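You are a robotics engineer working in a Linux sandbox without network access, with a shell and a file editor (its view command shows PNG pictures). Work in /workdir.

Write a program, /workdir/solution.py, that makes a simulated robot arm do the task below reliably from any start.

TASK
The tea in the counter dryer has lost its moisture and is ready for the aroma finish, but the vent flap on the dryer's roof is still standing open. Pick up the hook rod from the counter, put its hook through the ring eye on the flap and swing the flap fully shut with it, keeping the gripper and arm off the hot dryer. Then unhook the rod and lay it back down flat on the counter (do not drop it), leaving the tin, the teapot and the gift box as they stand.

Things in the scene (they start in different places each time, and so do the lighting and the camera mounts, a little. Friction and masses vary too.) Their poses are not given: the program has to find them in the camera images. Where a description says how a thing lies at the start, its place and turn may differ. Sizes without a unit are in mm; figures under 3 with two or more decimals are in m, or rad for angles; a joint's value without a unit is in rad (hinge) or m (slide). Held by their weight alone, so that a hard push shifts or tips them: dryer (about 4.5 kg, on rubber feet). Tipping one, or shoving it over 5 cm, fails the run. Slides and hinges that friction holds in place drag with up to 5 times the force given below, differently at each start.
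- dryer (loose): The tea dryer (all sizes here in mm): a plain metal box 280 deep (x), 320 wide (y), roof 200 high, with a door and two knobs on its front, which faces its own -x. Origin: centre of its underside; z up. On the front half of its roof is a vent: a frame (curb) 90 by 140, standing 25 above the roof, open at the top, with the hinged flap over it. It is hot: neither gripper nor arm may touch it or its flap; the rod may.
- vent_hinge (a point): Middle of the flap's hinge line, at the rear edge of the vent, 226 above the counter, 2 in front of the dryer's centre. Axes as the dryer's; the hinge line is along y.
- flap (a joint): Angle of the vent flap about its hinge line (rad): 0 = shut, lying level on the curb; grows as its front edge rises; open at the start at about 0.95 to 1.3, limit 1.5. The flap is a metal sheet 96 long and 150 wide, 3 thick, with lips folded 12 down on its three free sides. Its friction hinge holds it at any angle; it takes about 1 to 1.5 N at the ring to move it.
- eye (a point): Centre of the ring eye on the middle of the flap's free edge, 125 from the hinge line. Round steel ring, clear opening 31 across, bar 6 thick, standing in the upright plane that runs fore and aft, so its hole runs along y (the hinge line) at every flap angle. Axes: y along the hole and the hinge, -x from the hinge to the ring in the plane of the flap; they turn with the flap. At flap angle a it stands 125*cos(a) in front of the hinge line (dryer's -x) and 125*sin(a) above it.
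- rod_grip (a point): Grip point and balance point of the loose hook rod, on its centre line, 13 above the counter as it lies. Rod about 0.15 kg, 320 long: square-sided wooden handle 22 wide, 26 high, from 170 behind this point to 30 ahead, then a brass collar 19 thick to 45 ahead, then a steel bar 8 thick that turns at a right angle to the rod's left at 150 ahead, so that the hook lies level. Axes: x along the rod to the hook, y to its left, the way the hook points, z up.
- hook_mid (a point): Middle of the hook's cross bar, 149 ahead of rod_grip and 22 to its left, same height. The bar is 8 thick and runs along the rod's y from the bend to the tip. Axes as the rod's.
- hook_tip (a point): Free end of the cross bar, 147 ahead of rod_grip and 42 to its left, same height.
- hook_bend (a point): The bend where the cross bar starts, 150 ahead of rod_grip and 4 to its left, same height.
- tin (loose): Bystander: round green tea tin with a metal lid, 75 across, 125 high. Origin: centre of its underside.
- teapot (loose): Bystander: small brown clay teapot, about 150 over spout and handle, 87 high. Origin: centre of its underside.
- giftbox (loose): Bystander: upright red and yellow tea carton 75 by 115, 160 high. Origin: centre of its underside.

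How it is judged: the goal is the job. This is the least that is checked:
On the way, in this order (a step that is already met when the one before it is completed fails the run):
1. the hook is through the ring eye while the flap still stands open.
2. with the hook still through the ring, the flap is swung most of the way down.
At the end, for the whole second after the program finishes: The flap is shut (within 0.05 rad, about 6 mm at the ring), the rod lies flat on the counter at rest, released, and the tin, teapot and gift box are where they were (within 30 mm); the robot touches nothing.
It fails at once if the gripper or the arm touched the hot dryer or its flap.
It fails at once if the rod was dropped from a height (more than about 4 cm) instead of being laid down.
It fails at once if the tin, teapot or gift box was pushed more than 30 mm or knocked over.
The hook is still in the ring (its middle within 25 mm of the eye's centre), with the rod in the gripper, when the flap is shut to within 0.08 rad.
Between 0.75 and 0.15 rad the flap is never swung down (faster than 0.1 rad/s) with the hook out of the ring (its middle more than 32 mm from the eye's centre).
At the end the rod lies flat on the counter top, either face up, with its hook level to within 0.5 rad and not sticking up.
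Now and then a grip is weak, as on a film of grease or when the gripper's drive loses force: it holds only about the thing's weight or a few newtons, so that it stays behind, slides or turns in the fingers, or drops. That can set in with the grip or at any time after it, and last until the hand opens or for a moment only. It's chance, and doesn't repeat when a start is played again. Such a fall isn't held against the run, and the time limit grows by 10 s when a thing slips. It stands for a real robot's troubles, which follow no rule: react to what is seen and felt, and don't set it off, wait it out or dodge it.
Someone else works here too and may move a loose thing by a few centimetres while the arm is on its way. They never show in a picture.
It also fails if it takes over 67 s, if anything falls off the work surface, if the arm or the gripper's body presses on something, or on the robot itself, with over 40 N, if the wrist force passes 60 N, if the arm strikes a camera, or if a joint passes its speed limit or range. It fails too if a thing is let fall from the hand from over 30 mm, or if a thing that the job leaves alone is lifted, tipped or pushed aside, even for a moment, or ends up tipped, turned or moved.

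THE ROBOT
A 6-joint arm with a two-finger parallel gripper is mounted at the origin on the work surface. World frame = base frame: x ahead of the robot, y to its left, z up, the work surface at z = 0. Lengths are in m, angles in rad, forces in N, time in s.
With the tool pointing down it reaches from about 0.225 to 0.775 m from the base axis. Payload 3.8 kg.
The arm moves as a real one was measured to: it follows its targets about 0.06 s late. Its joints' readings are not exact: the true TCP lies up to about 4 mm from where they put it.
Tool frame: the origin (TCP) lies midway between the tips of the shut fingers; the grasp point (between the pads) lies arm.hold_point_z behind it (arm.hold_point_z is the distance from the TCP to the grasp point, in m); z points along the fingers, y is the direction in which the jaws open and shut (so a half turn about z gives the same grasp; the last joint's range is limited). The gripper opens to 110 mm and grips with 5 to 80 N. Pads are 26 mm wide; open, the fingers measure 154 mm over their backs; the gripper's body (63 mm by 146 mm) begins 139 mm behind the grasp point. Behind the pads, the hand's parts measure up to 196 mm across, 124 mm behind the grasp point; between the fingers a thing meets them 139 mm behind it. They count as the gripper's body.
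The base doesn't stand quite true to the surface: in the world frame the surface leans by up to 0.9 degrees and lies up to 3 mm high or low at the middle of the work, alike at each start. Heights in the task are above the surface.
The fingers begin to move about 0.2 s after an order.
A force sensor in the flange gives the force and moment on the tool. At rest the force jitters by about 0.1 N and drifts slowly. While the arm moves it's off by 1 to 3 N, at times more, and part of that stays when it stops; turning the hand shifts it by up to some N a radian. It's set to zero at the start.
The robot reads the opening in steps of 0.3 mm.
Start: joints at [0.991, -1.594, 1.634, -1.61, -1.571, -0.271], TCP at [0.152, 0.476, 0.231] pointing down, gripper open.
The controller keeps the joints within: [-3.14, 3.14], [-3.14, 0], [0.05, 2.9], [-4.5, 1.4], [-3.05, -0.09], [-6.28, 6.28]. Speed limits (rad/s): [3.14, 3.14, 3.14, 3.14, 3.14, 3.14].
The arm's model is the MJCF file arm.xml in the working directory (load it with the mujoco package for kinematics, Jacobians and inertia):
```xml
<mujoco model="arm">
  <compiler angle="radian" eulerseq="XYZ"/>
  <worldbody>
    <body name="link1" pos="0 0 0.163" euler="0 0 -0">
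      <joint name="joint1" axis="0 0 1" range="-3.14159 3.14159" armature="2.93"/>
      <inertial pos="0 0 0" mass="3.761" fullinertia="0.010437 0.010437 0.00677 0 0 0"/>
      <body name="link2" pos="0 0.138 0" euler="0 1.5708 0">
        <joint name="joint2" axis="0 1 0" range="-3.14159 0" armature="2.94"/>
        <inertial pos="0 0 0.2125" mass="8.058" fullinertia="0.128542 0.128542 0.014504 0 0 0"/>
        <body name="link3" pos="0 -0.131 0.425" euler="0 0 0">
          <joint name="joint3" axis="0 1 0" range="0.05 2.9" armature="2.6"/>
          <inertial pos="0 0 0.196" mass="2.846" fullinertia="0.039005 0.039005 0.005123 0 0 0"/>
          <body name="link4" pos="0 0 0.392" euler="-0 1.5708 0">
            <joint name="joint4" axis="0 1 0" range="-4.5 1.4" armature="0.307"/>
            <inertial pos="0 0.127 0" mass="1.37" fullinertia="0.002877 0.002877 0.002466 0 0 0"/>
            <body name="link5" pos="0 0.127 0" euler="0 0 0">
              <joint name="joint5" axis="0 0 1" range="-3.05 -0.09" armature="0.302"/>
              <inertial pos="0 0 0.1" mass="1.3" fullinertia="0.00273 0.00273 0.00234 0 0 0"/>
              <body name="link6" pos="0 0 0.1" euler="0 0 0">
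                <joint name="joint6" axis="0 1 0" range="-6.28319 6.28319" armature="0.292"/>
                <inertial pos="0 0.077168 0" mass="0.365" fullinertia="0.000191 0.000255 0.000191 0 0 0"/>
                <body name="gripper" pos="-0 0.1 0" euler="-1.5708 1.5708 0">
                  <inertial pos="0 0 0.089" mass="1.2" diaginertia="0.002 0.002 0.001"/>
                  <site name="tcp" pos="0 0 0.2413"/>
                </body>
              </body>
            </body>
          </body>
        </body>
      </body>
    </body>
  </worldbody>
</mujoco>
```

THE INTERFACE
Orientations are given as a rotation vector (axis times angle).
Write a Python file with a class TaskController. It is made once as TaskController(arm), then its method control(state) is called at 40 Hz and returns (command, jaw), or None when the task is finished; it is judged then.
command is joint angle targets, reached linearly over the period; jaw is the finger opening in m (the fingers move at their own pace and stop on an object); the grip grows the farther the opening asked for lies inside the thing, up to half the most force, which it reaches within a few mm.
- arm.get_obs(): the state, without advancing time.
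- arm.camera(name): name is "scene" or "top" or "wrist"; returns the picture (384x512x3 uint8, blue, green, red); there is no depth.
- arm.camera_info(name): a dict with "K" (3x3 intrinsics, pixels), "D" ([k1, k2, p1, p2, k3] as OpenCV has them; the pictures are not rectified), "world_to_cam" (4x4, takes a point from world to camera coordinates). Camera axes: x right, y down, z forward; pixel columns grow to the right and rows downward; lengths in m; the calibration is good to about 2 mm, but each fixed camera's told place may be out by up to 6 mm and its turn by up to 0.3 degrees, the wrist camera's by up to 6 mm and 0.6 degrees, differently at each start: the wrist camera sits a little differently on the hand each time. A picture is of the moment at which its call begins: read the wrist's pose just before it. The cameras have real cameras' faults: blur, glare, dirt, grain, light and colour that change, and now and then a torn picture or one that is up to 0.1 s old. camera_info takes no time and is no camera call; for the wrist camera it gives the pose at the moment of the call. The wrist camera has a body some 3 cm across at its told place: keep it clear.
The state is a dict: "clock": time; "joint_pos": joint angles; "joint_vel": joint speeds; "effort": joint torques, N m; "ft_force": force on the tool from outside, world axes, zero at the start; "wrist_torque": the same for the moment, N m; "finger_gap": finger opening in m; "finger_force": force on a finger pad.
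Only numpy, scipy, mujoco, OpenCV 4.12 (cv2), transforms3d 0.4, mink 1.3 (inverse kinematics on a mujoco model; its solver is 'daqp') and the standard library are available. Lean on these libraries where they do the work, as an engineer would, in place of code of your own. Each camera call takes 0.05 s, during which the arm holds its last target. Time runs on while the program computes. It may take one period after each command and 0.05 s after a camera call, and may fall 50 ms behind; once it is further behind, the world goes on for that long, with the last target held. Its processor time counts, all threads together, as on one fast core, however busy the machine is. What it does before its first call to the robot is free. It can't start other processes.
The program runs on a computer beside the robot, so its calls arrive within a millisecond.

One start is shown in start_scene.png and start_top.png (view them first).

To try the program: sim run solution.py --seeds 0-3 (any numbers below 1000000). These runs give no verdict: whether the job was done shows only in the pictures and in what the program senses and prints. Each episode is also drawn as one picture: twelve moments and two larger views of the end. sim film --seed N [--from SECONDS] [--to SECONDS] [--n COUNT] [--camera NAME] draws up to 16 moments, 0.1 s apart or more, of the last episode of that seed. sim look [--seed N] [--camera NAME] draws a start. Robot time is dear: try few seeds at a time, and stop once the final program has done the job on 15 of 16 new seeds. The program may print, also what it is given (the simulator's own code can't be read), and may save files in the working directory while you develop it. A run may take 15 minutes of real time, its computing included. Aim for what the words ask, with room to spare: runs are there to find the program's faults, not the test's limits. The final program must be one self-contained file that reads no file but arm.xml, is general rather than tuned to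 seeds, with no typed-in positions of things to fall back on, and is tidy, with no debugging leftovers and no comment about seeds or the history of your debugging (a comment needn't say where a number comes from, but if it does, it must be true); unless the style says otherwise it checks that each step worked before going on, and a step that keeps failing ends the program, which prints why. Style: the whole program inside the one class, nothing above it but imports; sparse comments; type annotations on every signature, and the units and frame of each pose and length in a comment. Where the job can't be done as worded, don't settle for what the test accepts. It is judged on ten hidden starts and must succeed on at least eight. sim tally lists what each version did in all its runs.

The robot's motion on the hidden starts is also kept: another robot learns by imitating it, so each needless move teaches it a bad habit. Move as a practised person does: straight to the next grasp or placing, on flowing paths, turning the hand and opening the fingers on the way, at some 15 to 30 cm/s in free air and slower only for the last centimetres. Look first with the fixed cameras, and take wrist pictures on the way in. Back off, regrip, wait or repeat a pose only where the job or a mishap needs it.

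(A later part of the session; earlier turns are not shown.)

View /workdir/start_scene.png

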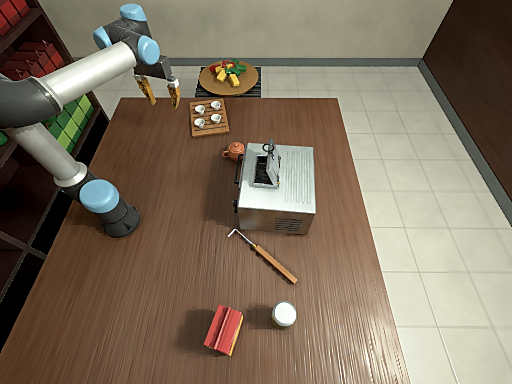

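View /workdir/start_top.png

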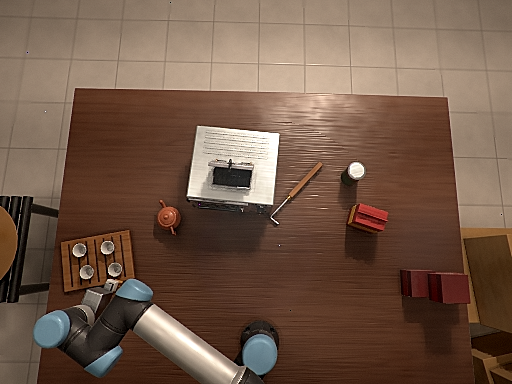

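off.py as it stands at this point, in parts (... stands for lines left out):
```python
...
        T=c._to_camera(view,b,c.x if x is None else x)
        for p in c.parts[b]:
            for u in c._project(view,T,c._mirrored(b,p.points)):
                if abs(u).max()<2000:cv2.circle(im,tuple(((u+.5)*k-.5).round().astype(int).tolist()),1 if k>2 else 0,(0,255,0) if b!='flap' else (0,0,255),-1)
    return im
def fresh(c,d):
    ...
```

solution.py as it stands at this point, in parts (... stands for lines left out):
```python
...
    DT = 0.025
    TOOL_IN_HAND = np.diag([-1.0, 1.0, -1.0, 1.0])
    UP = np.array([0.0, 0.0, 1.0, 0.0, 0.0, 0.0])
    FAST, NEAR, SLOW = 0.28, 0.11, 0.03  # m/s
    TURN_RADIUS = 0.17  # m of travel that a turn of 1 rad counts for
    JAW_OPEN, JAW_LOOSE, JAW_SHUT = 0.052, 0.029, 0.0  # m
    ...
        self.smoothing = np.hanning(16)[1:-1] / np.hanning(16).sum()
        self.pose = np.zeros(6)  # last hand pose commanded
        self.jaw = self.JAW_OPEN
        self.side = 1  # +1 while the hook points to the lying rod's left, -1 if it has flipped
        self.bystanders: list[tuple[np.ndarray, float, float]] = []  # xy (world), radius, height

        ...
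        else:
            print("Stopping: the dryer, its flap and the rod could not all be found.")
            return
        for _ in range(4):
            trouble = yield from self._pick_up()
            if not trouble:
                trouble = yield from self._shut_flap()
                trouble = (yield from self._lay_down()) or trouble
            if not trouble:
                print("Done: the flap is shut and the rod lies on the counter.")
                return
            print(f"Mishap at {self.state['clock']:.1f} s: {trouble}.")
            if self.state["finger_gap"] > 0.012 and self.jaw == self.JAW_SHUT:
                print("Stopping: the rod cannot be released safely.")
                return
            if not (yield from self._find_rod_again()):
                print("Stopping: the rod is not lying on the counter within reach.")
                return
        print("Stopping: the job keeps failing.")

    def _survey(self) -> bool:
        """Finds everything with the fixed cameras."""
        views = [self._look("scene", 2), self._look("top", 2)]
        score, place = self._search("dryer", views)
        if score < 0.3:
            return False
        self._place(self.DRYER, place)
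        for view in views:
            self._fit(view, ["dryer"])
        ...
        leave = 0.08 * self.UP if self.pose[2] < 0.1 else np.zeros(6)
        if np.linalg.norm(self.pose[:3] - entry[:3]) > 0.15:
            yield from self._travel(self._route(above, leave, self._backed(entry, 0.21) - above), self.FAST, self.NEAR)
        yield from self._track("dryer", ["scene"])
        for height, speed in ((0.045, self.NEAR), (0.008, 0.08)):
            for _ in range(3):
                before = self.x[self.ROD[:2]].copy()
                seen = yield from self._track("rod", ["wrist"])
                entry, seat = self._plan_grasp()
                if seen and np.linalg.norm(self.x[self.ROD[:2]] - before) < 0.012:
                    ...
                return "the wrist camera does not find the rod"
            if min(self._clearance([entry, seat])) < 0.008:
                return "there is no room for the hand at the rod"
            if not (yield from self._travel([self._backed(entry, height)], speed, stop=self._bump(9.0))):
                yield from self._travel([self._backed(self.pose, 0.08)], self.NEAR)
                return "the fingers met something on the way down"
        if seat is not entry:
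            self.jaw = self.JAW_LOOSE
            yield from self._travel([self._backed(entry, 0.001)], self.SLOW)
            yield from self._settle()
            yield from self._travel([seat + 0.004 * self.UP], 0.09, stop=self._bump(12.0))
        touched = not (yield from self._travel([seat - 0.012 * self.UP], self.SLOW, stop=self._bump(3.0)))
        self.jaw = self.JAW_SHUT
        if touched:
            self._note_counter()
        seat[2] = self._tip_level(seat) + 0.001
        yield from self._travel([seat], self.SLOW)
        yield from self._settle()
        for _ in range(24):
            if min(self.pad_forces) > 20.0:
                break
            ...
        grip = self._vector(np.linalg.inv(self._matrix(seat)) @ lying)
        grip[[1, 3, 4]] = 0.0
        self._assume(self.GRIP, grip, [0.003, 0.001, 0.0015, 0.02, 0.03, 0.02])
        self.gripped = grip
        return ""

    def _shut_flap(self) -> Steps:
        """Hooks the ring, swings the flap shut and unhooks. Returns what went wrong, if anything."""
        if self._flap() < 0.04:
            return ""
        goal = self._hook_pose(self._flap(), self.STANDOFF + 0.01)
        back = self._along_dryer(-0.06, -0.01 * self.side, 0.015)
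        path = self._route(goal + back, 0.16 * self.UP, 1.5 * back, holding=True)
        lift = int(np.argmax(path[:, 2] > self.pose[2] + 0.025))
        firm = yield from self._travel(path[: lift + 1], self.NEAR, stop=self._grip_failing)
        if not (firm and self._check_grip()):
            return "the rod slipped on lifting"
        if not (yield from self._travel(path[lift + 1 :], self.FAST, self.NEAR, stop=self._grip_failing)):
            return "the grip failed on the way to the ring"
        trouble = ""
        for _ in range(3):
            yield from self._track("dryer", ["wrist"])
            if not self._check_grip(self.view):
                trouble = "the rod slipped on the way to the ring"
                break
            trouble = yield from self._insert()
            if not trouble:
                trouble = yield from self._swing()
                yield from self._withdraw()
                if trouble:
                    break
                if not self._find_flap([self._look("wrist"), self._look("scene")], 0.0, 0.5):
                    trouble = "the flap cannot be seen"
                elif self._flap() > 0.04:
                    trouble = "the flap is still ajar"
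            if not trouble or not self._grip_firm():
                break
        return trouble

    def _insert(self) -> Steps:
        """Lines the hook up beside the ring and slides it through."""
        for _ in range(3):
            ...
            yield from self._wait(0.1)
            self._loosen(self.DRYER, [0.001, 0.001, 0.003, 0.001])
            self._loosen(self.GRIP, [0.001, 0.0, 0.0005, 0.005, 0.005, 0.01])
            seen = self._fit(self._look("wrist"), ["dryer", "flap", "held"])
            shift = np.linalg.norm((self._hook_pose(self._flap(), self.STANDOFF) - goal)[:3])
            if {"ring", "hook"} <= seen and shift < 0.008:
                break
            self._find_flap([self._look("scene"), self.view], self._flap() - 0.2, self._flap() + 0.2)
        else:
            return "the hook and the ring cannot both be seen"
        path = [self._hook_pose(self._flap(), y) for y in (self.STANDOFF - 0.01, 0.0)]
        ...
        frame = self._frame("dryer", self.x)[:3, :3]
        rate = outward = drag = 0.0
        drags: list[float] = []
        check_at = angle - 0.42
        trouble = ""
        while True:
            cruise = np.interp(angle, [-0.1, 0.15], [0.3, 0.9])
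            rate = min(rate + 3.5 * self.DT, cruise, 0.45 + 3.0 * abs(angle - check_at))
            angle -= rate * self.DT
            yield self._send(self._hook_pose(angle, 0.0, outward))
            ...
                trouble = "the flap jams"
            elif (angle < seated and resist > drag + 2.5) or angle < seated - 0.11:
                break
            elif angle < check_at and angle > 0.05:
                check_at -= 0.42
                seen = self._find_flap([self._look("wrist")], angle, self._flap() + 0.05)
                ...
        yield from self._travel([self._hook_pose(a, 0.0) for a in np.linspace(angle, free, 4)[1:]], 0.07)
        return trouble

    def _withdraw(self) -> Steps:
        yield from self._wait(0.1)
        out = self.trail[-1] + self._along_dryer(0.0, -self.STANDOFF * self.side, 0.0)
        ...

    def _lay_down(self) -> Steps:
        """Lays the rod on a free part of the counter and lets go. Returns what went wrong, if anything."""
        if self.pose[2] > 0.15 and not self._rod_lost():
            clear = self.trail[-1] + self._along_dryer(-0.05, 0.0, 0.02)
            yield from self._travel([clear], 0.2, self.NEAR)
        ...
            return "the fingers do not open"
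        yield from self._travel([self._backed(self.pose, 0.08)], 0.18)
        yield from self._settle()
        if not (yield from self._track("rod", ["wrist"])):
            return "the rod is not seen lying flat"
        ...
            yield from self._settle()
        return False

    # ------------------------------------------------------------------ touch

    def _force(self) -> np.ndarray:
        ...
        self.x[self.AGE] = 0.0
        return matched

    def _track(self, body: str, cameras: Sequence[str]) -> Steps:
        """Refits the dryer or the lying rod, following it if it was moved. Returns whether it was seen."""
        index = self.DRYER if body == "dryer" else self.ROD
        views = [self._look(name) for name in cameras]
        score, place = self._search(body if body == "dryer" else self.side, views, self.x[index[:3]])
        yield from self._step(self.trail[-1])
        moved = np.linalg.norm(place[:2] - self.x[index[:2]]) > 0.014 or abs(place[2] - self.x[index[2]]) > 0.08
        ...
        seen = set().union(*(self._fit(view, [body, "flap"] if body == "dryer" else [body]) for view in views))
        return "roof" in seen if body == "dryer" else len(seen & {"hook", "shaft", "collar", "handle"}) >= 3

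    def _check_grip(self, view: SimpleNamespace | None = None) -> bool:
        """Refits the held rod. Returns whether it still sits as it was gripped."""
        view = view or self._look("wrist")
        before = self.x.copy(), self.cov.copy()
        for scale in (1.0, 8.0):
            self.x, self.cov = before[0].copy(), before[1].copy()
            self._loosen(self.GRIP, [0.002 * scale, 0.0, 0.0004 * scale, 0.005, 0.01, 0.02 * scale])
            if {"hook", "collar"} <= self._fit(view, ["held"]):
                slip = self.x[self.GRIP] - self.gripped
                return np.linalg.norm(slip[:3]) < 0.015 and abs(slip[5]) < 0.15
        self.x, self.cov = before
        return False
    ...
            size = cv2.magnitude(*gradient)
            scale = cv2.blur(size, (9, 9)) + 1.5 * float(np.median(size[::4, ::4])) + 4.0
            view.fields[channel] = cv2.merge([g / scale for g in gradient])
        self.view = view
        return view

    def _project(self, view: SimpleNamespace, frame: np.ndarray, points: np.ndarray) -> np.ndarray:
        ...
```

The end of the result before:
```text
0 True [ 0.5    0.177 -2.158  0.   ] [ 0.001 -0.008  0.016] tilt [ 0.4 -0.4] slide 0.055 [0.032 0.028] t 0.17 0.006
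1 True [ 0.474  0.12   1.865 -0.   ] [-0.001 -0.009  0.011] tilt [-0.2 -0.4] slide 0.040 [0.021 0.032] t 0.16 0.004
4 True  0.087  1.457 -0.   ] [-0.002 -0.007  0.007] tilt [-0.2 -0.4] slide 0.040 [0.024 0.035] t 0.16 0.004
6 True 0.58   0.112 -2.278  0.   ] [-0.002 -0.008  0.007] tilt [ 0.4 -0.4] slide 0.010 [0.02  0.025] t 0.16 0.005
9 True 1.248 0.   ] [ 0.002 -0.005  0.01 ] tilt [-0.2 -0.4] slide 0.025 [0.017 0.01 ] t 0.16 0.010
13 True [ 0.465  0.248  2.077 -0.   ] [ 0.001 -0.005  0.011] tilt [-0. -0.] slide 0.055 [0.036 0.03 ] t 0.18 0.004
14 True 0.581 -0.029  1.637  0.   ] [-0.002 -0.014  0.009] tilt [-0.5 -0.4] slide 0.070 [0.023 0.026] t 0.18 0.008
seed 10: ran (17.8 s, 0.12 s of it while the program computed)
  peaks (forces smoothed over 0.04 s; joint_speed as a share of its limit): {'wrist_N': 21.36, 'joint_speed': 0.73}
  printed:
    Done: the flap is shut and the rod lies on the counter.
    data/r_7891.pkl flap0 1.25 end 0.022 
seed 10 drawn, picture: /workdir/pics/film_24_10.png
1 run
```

```bash
cd /workdir; python show.py data/r_7891.pkl v
```

View /workdir/pics/z.png

View /workdir/pics/z2.png

View /workdir/pics/film_24_10.png

```text
(0.0, 'search', 'dryer', (0.8643971681594849, array([ 0.786, -0.068, -0.21 ])), None)
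(0.0, 'search', 1, (0.6991859674453735, array([ 0.458, -0.028,  0.733])), None)
(2.75, 'search', 'dryer', (0.8812780380249023, array([ 0.79 , -0.072, -0.21 ])), array([ 0.789, -0.067, -0.213]))
(2.825, 'search', 1, (0.4429875910282135, array([ 0.446, -0.028,  0.733])), array([ 0.457, -0.029,  0.736]))
(3.425, 'search', 1, (0.4315888285636902, array([ 0.45 , -0.028,  0.733])), array([ 0.453, -0.028,  0.746]))
(6.85, 'search', 'dryer', (0.45428019762039185, array([ 0.782, -0.068, -0.21 ])), array([ 0.788, -0.067, -0.212]))
(8.95, 'insert', '')
(11.975, 'swing', '')
(16.425, 'search', 1, (0.46727997064590454, array([ 0.418, -0.068,  0.419])), array([ 0.417, -0.067,  0.394]))
0.00  scene ['dryer'] ['roof', 'vent'] dD [ 2.847  1.053 -3.619  0.059] a 0.000 dR [0. 0. 0.] G [0. 0. 0. 0. 0. 0.]
0.00  top ['dryer'] ['roof', 'vent'] dD [-0.304 -1.015 -0.005 -0.117] a 0.000 dR [0. 0. 0.] G [0. 0. 0. 0. 0. 0.]
0.00  scene ['dryer', 'flap'] ['ring', 'roof', 'vent'] dD [-0.05   0.164  1.153  0.018] a 1.244 dR [0. 0. 0.] G [0. 0. 0. 0. 0. 0.]
0.00  top ['dryer', 'flap'] ['ring', 'roof', 'vent'] dD [ 0.213  0.243  0.327 -0.041] a 1.244 dR [0. 0. 0.] G [0. 0. 0. 0. 0. 0.]
0.00  scene ['rod'] ['collar', 'end', 'handle', 'hook', 'shaft'] dD [-0.004  0.431 -0.124  0.038] a 1.244 dR [ 0.507 -1.526  5.365] G [0. 0. 0. 0. 0. 0.]
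0.00  top ['rod'] ['collar', 'end', 'handle', 'hook', 'shaft'] dD [ 0.463  0.082 -0.302  0.176] a 1.246 dR [-1.216  0.935 -2.626] G [0. 0. 0. 0. 0. 0.]
2.83 _pick_up/_track/_step scene ['dryer', 'flap'] ['ring', 'roof', 'vent'] dD [0.094 0.144 0.573 0.012] a 1.247 dR [ 0.001 -0.069 -0.1  ] G [0. 0. 0. 0. 0. 0.]
2.90 _pick_up/_track/_step wrist ['rod'] ['collar', 'handle', 'hook', 'shaft'] dD [-1.635  0.413  0.27  -0.013] a 1.248 dR [-4.312  0.764 10.314] G [0. 0. 0. 0. 0. 0.]
3.50 _pick_up/_track/_step wrist ['rod'] ['collar', 'handle', 'hook', 'shaft'] dD [-0.035 -0.024  0.018 -0.009] a 1.247 dR [ 0.071 -0.713 -0.588] G [0. 0. 0. 0. 0. 0.]
5.20 _shut_flap/_travel/_step wrist ['held'] ['collar', 'hook', 'shaft'] dD [ 0.288 -0.179 -0.028  0.003] a 1.250 dR [ 0.799 -0.451 -0.406] G [ -6.667   0.137  10.508   3.629   3.801 441.804]
6.92 _shut_flap/_track/_step wrist ['dryer', 'flap'] ['roof', 'vent'] dD [-0.844  1.438  0.172 -0.344] a 1.248 dR [ 0.086  0.489 -0.139] G [ -6.169   0.14   10.62    3.471   4.978 432.354]
6.92 _shut_flap/_track/_step wrist ['held'] ['collar', 'hook', 'shaft'] dD [-0.013 -0.176  0.138 -0.001] a 1.248 dR [ 0.159 -0.137  0.107] G [ -6.089   0.183  10.636   0.793   2.347 428.07 ]
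7.90 _shut_flap/_insert/_insert wrist ['dryer', 'flap', 'held'] ['collar', 'hook', 'ring', 'roof', 'shaft', 'vent'] dD [-1.425  0.5    3.093 -0.888] a 1.251 dR [ 0.267  0.224 -1.   ] G [ -5.927   0.202  10.789  -0.037   1.87  412.199]
9.60 _shut_flap/_swing/_swing wrist ['dryer', 'flap'] ['ring', 'roof', 'vent'] dD [ 0.271 -0.198  2.066 -0.126] a 1.004 dR [0.097 0.005 0.224] G [ -5.869   0.189  10.803   0.058   2.116 411.109]
10.20 _shut_flap/_swing/_swing wrist ['dryer', 'flap'] ['ring', 'roof', 'vent'] dD [ 0.103 -0.03   0.457 -0.032] a 0.629 dR [ 0.02   0.037 -0.22 ] G [ -5.839   0.189  10.804  -0.12    1.939 410.902]
12.72 _shut_flap/_withdraw/_trav wrist ['dryer', 'flap'] ['ring', 'roof', 'vent'] dD [ 0.103 -0.011 -0.344 -0.326] a 0.024 dR [ 0.313  0.297 -0.174] G [ -5.397   0.195  10.783  -0.213   1.665 411.6  ]
12.72 _shut_flap/_withdraw/_trav scene ['dryer', 'flap'] ['ring', 'roof'] dD [ 0.375  0.014 -0.663  0.151] a 0.022 dR [ 0.103  0.246 -0.243] G [ -5.161   0.257  10.78   -0.101   1.589 410.986]
14.05 _lay_down/_travel/_step wrist ['held'] ['collar', 'hook', 'shaft'] dD [ 0.036  0.059 -0.03  -0.011] a 0.022 dR [-0.026  0.071 -0.029] G [ -4.613   0.238  10.885   0.513   1.297 389.804]
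16.50 _lay_down/_track/_step wrist ['rod'] ['collar', 'handle', 'hook', 'shaft'] dD [-0.146  0.09   0.056 -0.242] a 0.022 dR [1.234 0.564 0.291] G [ -4.739   0.248  10.87    0.553   1.214 391.222]
cam [-2.528  2.169  2.719 -2.381 -3.425 -2.553] counter [-3.571 -7.253 14.278]
slow [(0.0, 0.207)]
```

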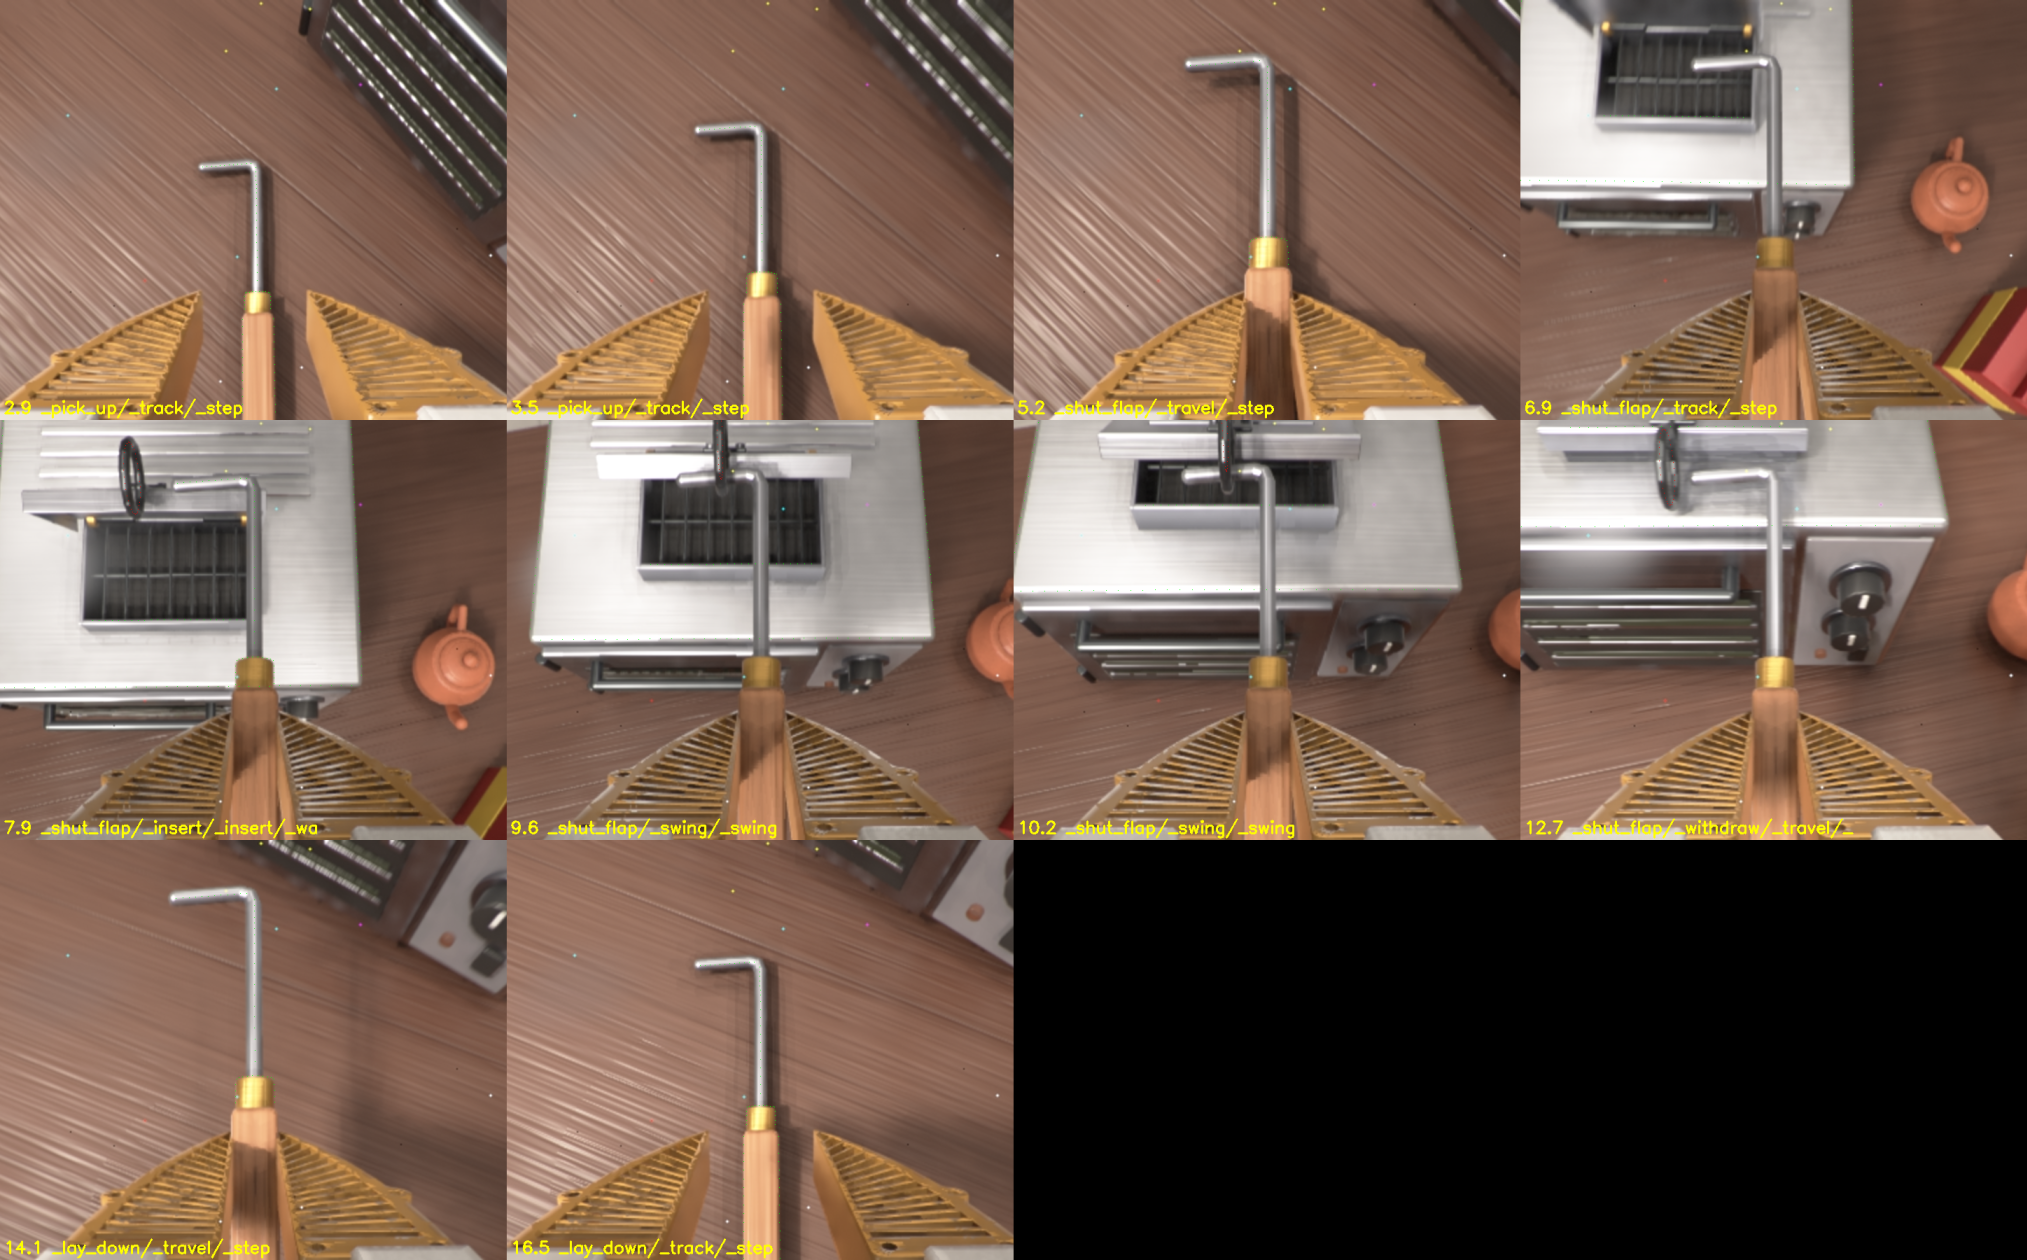

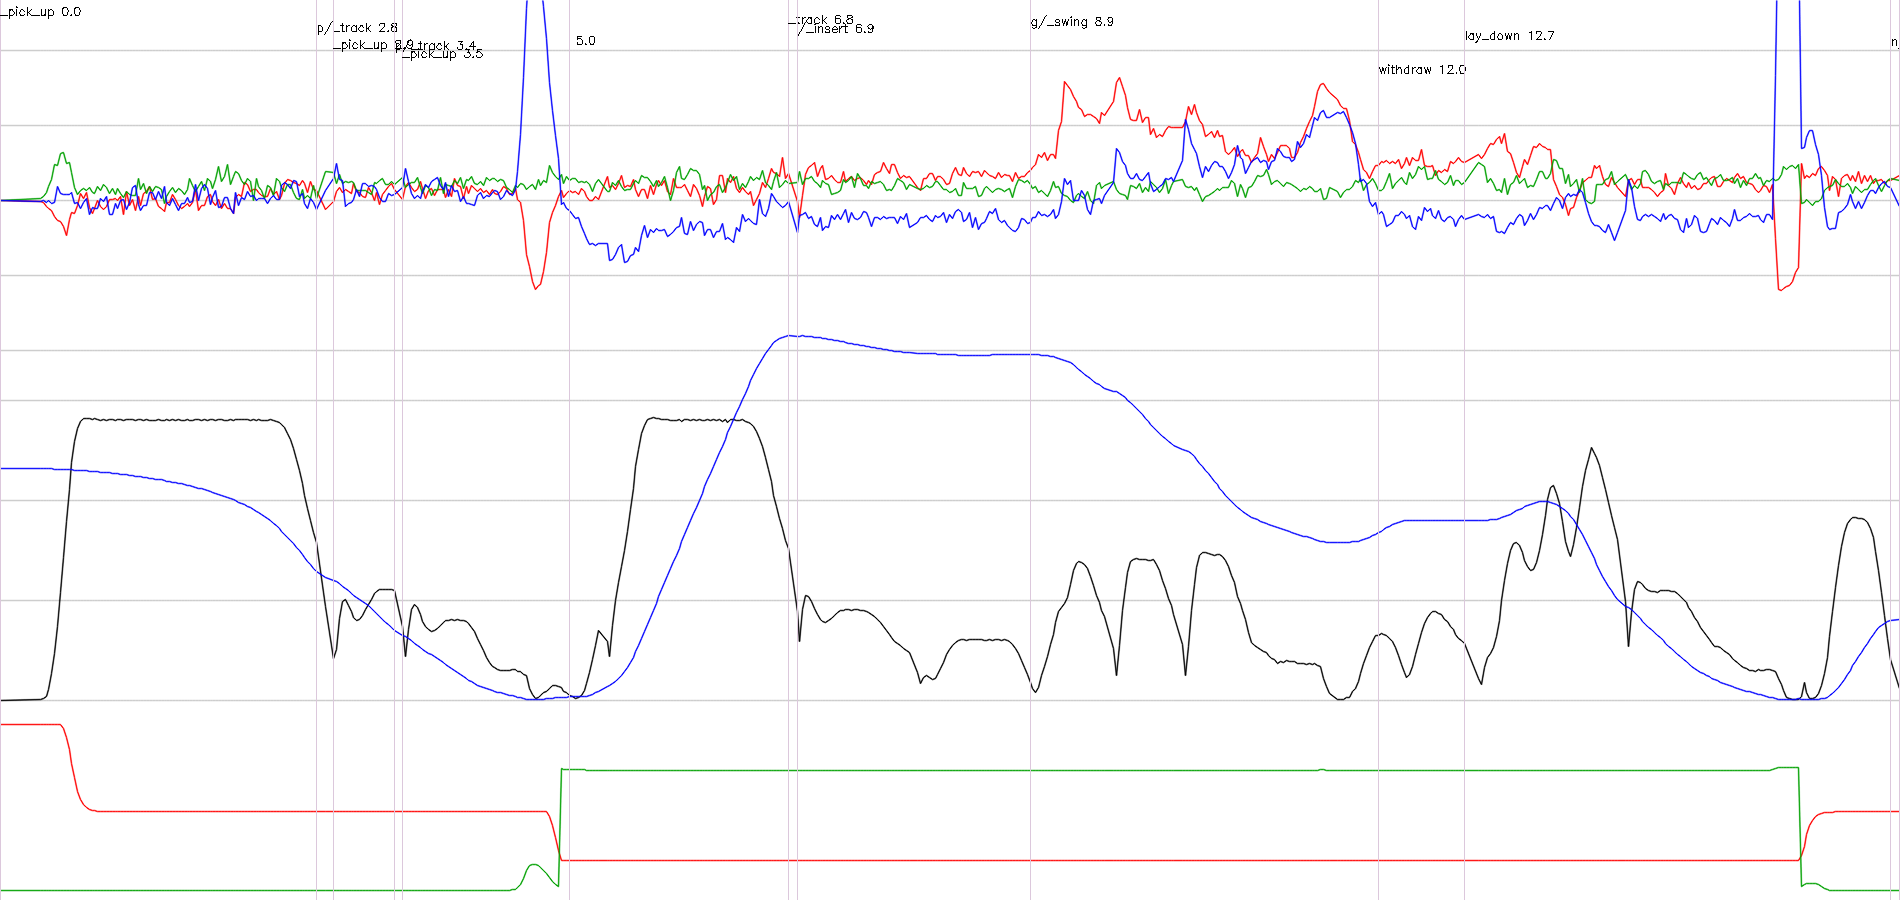

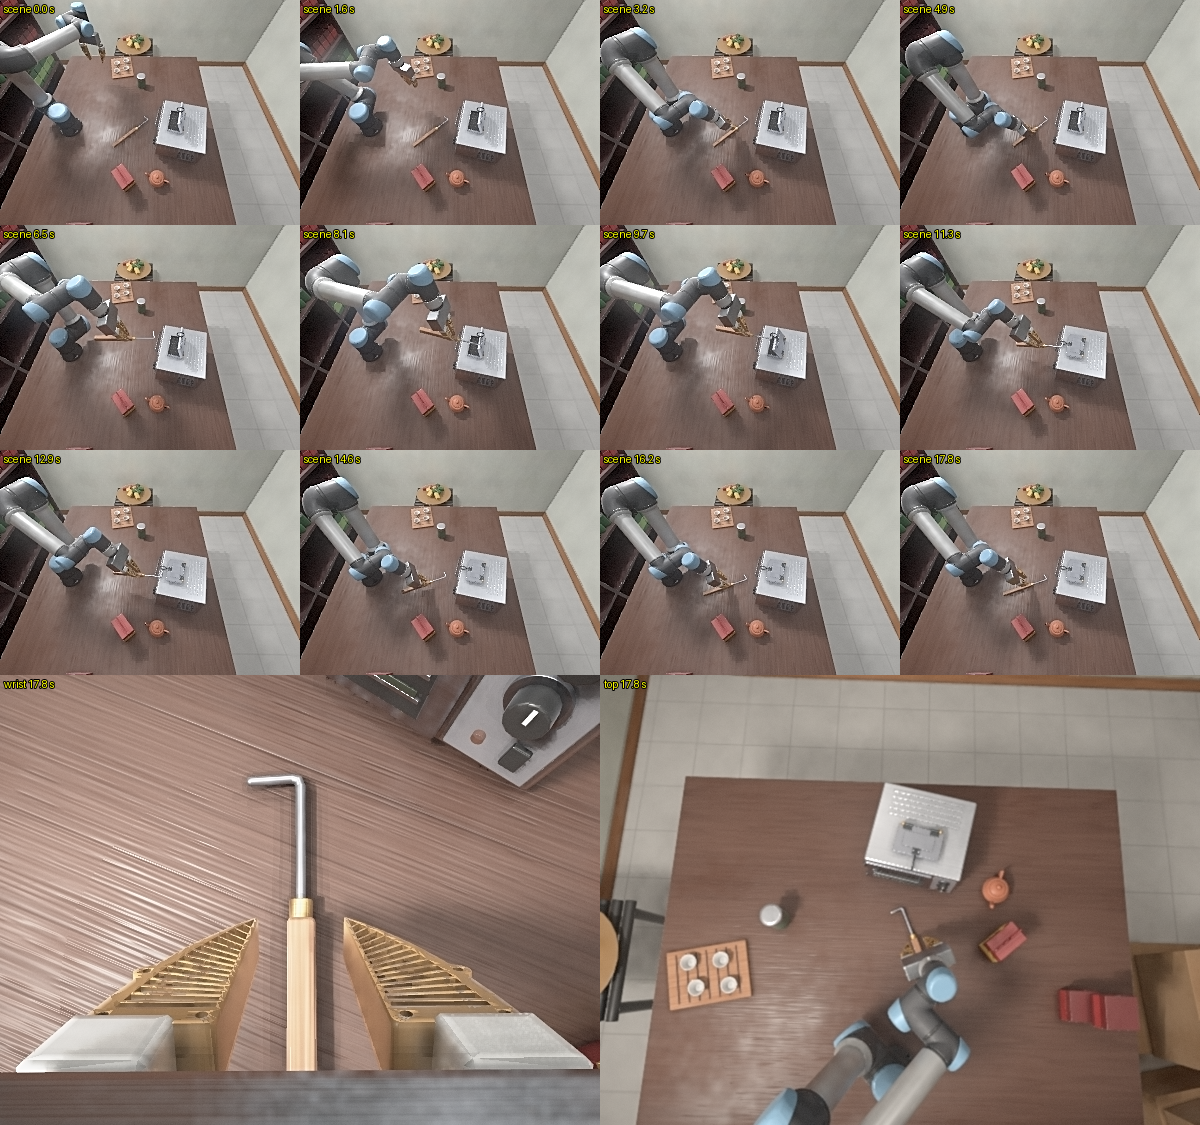

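```bash
cd /workdir; python - <<'E'
s=open('solution.py').read()
def rep(a,b):
    global s
    assert s.count(a)==1,(s.count(a),a);s=s.replace(a,b)
def block(a,b,new):
    global s
    i=s.index(a);j=s.index(b,i);s=s[:i]+new+s[j:]
rep("0.28, 0.11, 0.03  # m/s","0.28, 0.11, 0.018  # m/s")
block("        for _ in range(4):\n            trouble = yield from self._pick_up()","    def _survey",'''        for _ in range(4):
            trouble = yield from self._pick_up()
            holding = not trouble
            if holding and not self.shut:
                trouble = yield from self._shut_flap()
            self._report(trouble)
            if holding:
                self._report((yield from self._lay_down()))
            if self.jaw == self.JAW_SHUT:
                print("Stopping: the rod cannot be released safely.")
                return
            if not (yield from self._find_rod_again()):
                print("Stopping: the rod is not lying flat on the counter within reach.")
                return
            if self.shut:
                print("Done: the flap is shut and the rod lies on the counter.")
                return
        print("Stopping: the job keeps failing.")

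    def _report(self, trouble: str) -> None:
        if trouble:
            print(f"Mishap at {self.state['clock']:.1f} s: {trouble}.")

''')
rep("        self.side = 1  #","        self.shut = False\n        self.seat = np.zeros(6)  # hand pose in which the rod was gripped\n        self.gripped = np.zeros(6)  # the rod's pose in the hand frame at that moment\n        self.side = 1  #")
rep("((0.045, self.NEAR), (0.008, 0.08))","((0.045, self.NEAR), (0.006, 0.08))")
rep("self._backed(entry, height)], speed, stop","self._backed(entry, height)], speed, None if height > 0.02 else 0.03, stop")
block("        if seat is not entry:","        for _ in range(24):",'''        if seat is not entry:
            self.jaw = self.JAW_LOOSE
            yield from self._travel([self._backed(entry, 0.002)], self.SLOW)
            yield from self._travel([seat + 0.004 * self.UP], 0.08, 0.04, stop=self._bump(12.0))
        touched = not (yield from self._travel([seat - 0.012 * self.UP], self.SLOW, stop=self._bump(2.5)))
        self.jaw = self.JAW_SHUT
        if touched:
            self._note_counter()
        seat[2] = self._tip_level(seat) + 0.001
        self.pose[2] = seat[2]
        self._halt()
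''')
rep("self.gripped = grip\n","self.seat, self.gripped = seat, grip\n")
block("        if self._flap() < 0.04:","    def _insert",'''        goal = self._hook_pose(self._flap(), self.STANDOFF + 0.01)
        back = self._along_dryer(-0.045, -0.01 * self.side, 0.025)
        path = self._route(goal + back, 0.16 * self.UP, self._along_dryer(-0.07, -0.015 * self.side, 0.01), holding=True)
        lift = int(np.argmax(path[:, 2] > self.pose[2] + 0.04))
        firm = yield from self._travel(path[: lift + 1], self.NEAR, stop=self._grip_failing)
        if not (firm and self._check_grip(self._look("wrist"))):
            return "the rod slipped on lifting"
        if not (yield from self._travel(path[lift + 1 :], self.FAST, self.NEAR, stop=self._grip_failing)):
            return "the grip failed on the way to the ring"
        trouble = ""
        for _ in range(3):
            views = [self._look("scene"), self._look("wrist")]
            yield from self._track("dryer", views)
            if not self._check_grip(views[1]):
                return trouble or "the rod slipped on the way to the ring"
            trouble = yield from self._insert()
            if not trouble:
                trouble = yield from self._swing()
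                yield from self._withdraw()
                seen = self._find_flap([self._look("scene"), self._look("wrist")], -0.04, 1.45)
                self.shut = seen and self._flap() < 0.04
                if self.shut or trouble:
                    return trouble
                trouble = "the flap is still open" if seen else "the flap cannot be seen"
            if self._grip_failing():
                break
            self._report(trouble)
        return trouble

''')
rep('''            seen = self._fit(self._look("wrist"), ["dryer", "flap", "held"])
''','''            view = self._look("wrist")
            seen = self._fit(view, ["dryer", "flap", "held"])
''')
rep('''            self._find_flap([self._look("scene"), self.view], self._flap() - 0.2, self._flap() + 0.2)
''','''            if not self._check_grip(view):
                return "the rod slipped beside the ring"
            self._find_flap([self._look("scene"), view], self._flap() - 0.2, self._flap() + 0.2)
''')
rep("        self.view = view\n","")
rep("check_at = angle - 0.42","start, check_at = angle, angle - 0.55")
rep(", cruise, 0.45 + 3.0 * abs(angle - check_at))",", cruise)")
block("            elif angle < check_at and","    def _withdraw",'''            elif angle < check_at:
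                check_at = -np.inf
                trouble = self._slip_under_load()
            if trouble:
                break
        self._halt()
        trouble = trouble or self._slip_under_load()
        free = angle + (np.clip(resist / self.HOOK_STIFFNESS, 0.0, 0.014) + 0.009) / self.EYE_ARM
        # Going back to the ring also pushes a rod that has slid back into the fingers.
        if trouble and self._find_flap([self._look("scene"), self._look("wrist")], max(angle, 0.0), start + 0.05):
            free = self._flap() + 0.03
        back = [self._hook_pose(a, 0.0) for a in np.linspace(angle, free, 8)[1:]]
        yield from self._travel(back, 0.07, stop=self._bump(20.0))
        return trouble

    def _slip_under_load(self) -> str:
        """Checks the grip without taking the rod's springing for its place in the hand."""
        estimate = self.x.copy(), self.cov.copy()
        holds = self._check_grip(self._look("wrist"), 0.35)
        self.x, self.cov = estimate
        return "" if holds else "the rod slipped during the swing"

''')
block("        if self.pose[2] > 0.15 and not","    # ------------------------------------------------------------------ touch",'''        spot = self.seat.copy()
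        if self.pose[2] > 0.09 and not self._rod_lost():
            spot = self._plan_spot()
            path = self._route(spot + 0.06 * self.UP, self._along_dryer(-0.13, 0.0, 0.02), 0.1 * self.UP, holding=True)
            if (yield from self._travel(path, self.FAST, self.NEAR, stop=self._rod_lost)):
                self._check_grip(self._look("wrist"))
                spot[5] = np.clip(-self.x[self.GRIP[5]], -0.6, 0.0)
        if self._rod_lost():
            self.jaw = self.JAW_OPEN
            yield from self._wait(0.4)
            if self.pose[2] < 0.09:
                yield from self._travel([self._backed(self.seat, 0.09)], self.NEAR)
            return "the rod fell out of the fingers"
        spot[2] = self._tip_level(spot)
        if (yield from self._travel([spot + 0.005 * self.UP], self.NEAR, 0.03, stop=self._bump(12.0))):
            yield from self._travel([spot - 0.005 * self.UP], self.SLOW, stop=self._bump(2.0))
        self.pose[2] = self._hand(self.state["joint_pos"])[2, 3]
        self._halt()
        if self.pose[2] > spot[2] + 0.025:
            return "the rod will not go down flat"
        self.jaw = self.JAW_OPEN
        rod = self._vector(self._matrix(self.pose) @ self._matrix(self.x[self.GRIP]))
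        self._place(self.ROD, rod[[0, 1, 3]])
        for _ in range(40):
            yield from self._step(self.pose)
            if self.state["finger_gap"] > 0.03:
                break
        yield from self._travel([self._backed(self.pose, 0.08)], 0.18)
        return ""

    def _find_rod_again(self) -> Steps:
        """Finds the released rod: under the hand, or else anywhere, moving the hand out of the way."""
        yield from self._settle()
        if self.pose[2] < 0.15 and (yield from self._track("rod", [self._look("wrist")])):
            return True
        for bearing in (0.7, 1.0, None):
            views = [self._look("scene", 2), self._look("top", 2)]
            if self._find_rod(views, [self.side, -self.side]):
                return self.shut or 0.28 < np.linalg.norm(self.x[self.ROD[:2]]) < 0.75
            if bearing:
                aside = np.r_[self._turned(bearing, [0.42, 0.0]), 0.28, self.pose[3], 0.0, 0.0]
                yield from self._travel(self._route(aside, 0.1 * self.UP, np.zeros(6)), self.FAST)
                yield from self._settle()
        return False

''')
rep('''self._track("dryer", ["scene"])''','''self._track("dryer", [self._look("scene")])''')
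rep('''self._track("rod", ["wrist"])''','''self._track("rod", [self._look("wrist")])''')
rep("def _track(self, body: str, cameras: Sequence[str])","def _track(self, body: str, views: Sequence[SimpleNamespace])")
rep("        views = [self._look(name) for name in cameras]\n","")
rep('''view: SimpleNamespace | None = None) -> bool:
        """Refits the held rod. Returns whether it still sits as it was gripped."""
        view = view or self._look("wrist")
''','''view: SimpleNamespace, turn: float = 0.15) -> bool:
        """Refits the held rod. Returns whether it has neither slid nor turned by more than turn."""
''')
rep("abs(slip[5]) < 0.15","abs(slip[5]) < turn")
open('solution.py','w').write(s)
E
sed -i 's/1 if k>2 else 0/1 if k>1 else 0/' off.py; OMP_NUM_THREADS=1 python off.py >/dev/null; python -c "
import cv2;i=cv2.imread('pics/z2.png');cv2.imwrite('pics/z3.png',i)"; python mk.py; sim run dbg.py --seeds 14; sim run dbg.py --seeds 0-2
```

View /workdir/pics/z3.png

```text
seed 14: ran (19.91 s, 0.13 s of it while the program computed)
  peaks (forces smoothed over 0.04 s; joint_speed as a share of its limit): {'wrist_N': 13.48, 'joint_speed': 0.51}
  printed:
    Done: the flap is shut and the rod lies on the counter.
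    data/r_7830.pkl flap0 1.24 end -0.000 
seed 14 drawn, picture: /workdir/pics/film_25_14.png
1 run
seed 0: ran (19.22 s, 0.14 s of it while the program computed)
  peaks (forces smoothed over 0.04 s; joint_speed as a share of its limit): {'wrist_N': 8.06, 'joint_speed': 0.76}
  printed:
    Done: the flap is shut and the rod lies on the counter.
    data/r_6924.pkl flap0 1.00 end 0.015 
seed 1: ran (18.39 s, 0.14 s of it while the program computed)
  peaks (forces smoothed over 0.04 s; joint_speed as a share of its limit): {'wrist_N': 9.46, 'joint_speed': 0.67}
  printed:
    Done: the flap is shut and the rod lies on the counter.
    data/r_7173.pkl flap0 1.11 end 0.011 
seed 2: ran (18.97 s, 0.14 s of it while the program computed)
  peaks (forces smoothed over 0.04 s; joint_speed as a share of its limit): {'wrist_N': 14.41, 'joint_speed': 0.75}; upsets: ['rod was moved 19 mm at 2.0 s']
  printed:
    Done: the flap is shut and the rod lies on the counter.
    data/r_7421.pkl flap0 1.12 end 0.007 
seed 0 drawn, picture: /workdir/pics/film_28_0.png
seed 1 drawn, picture: /workdir/pics/film_28_1.png
seed 2 drawn, picture: /workdir/pics/film_28_2.png
3 run
```

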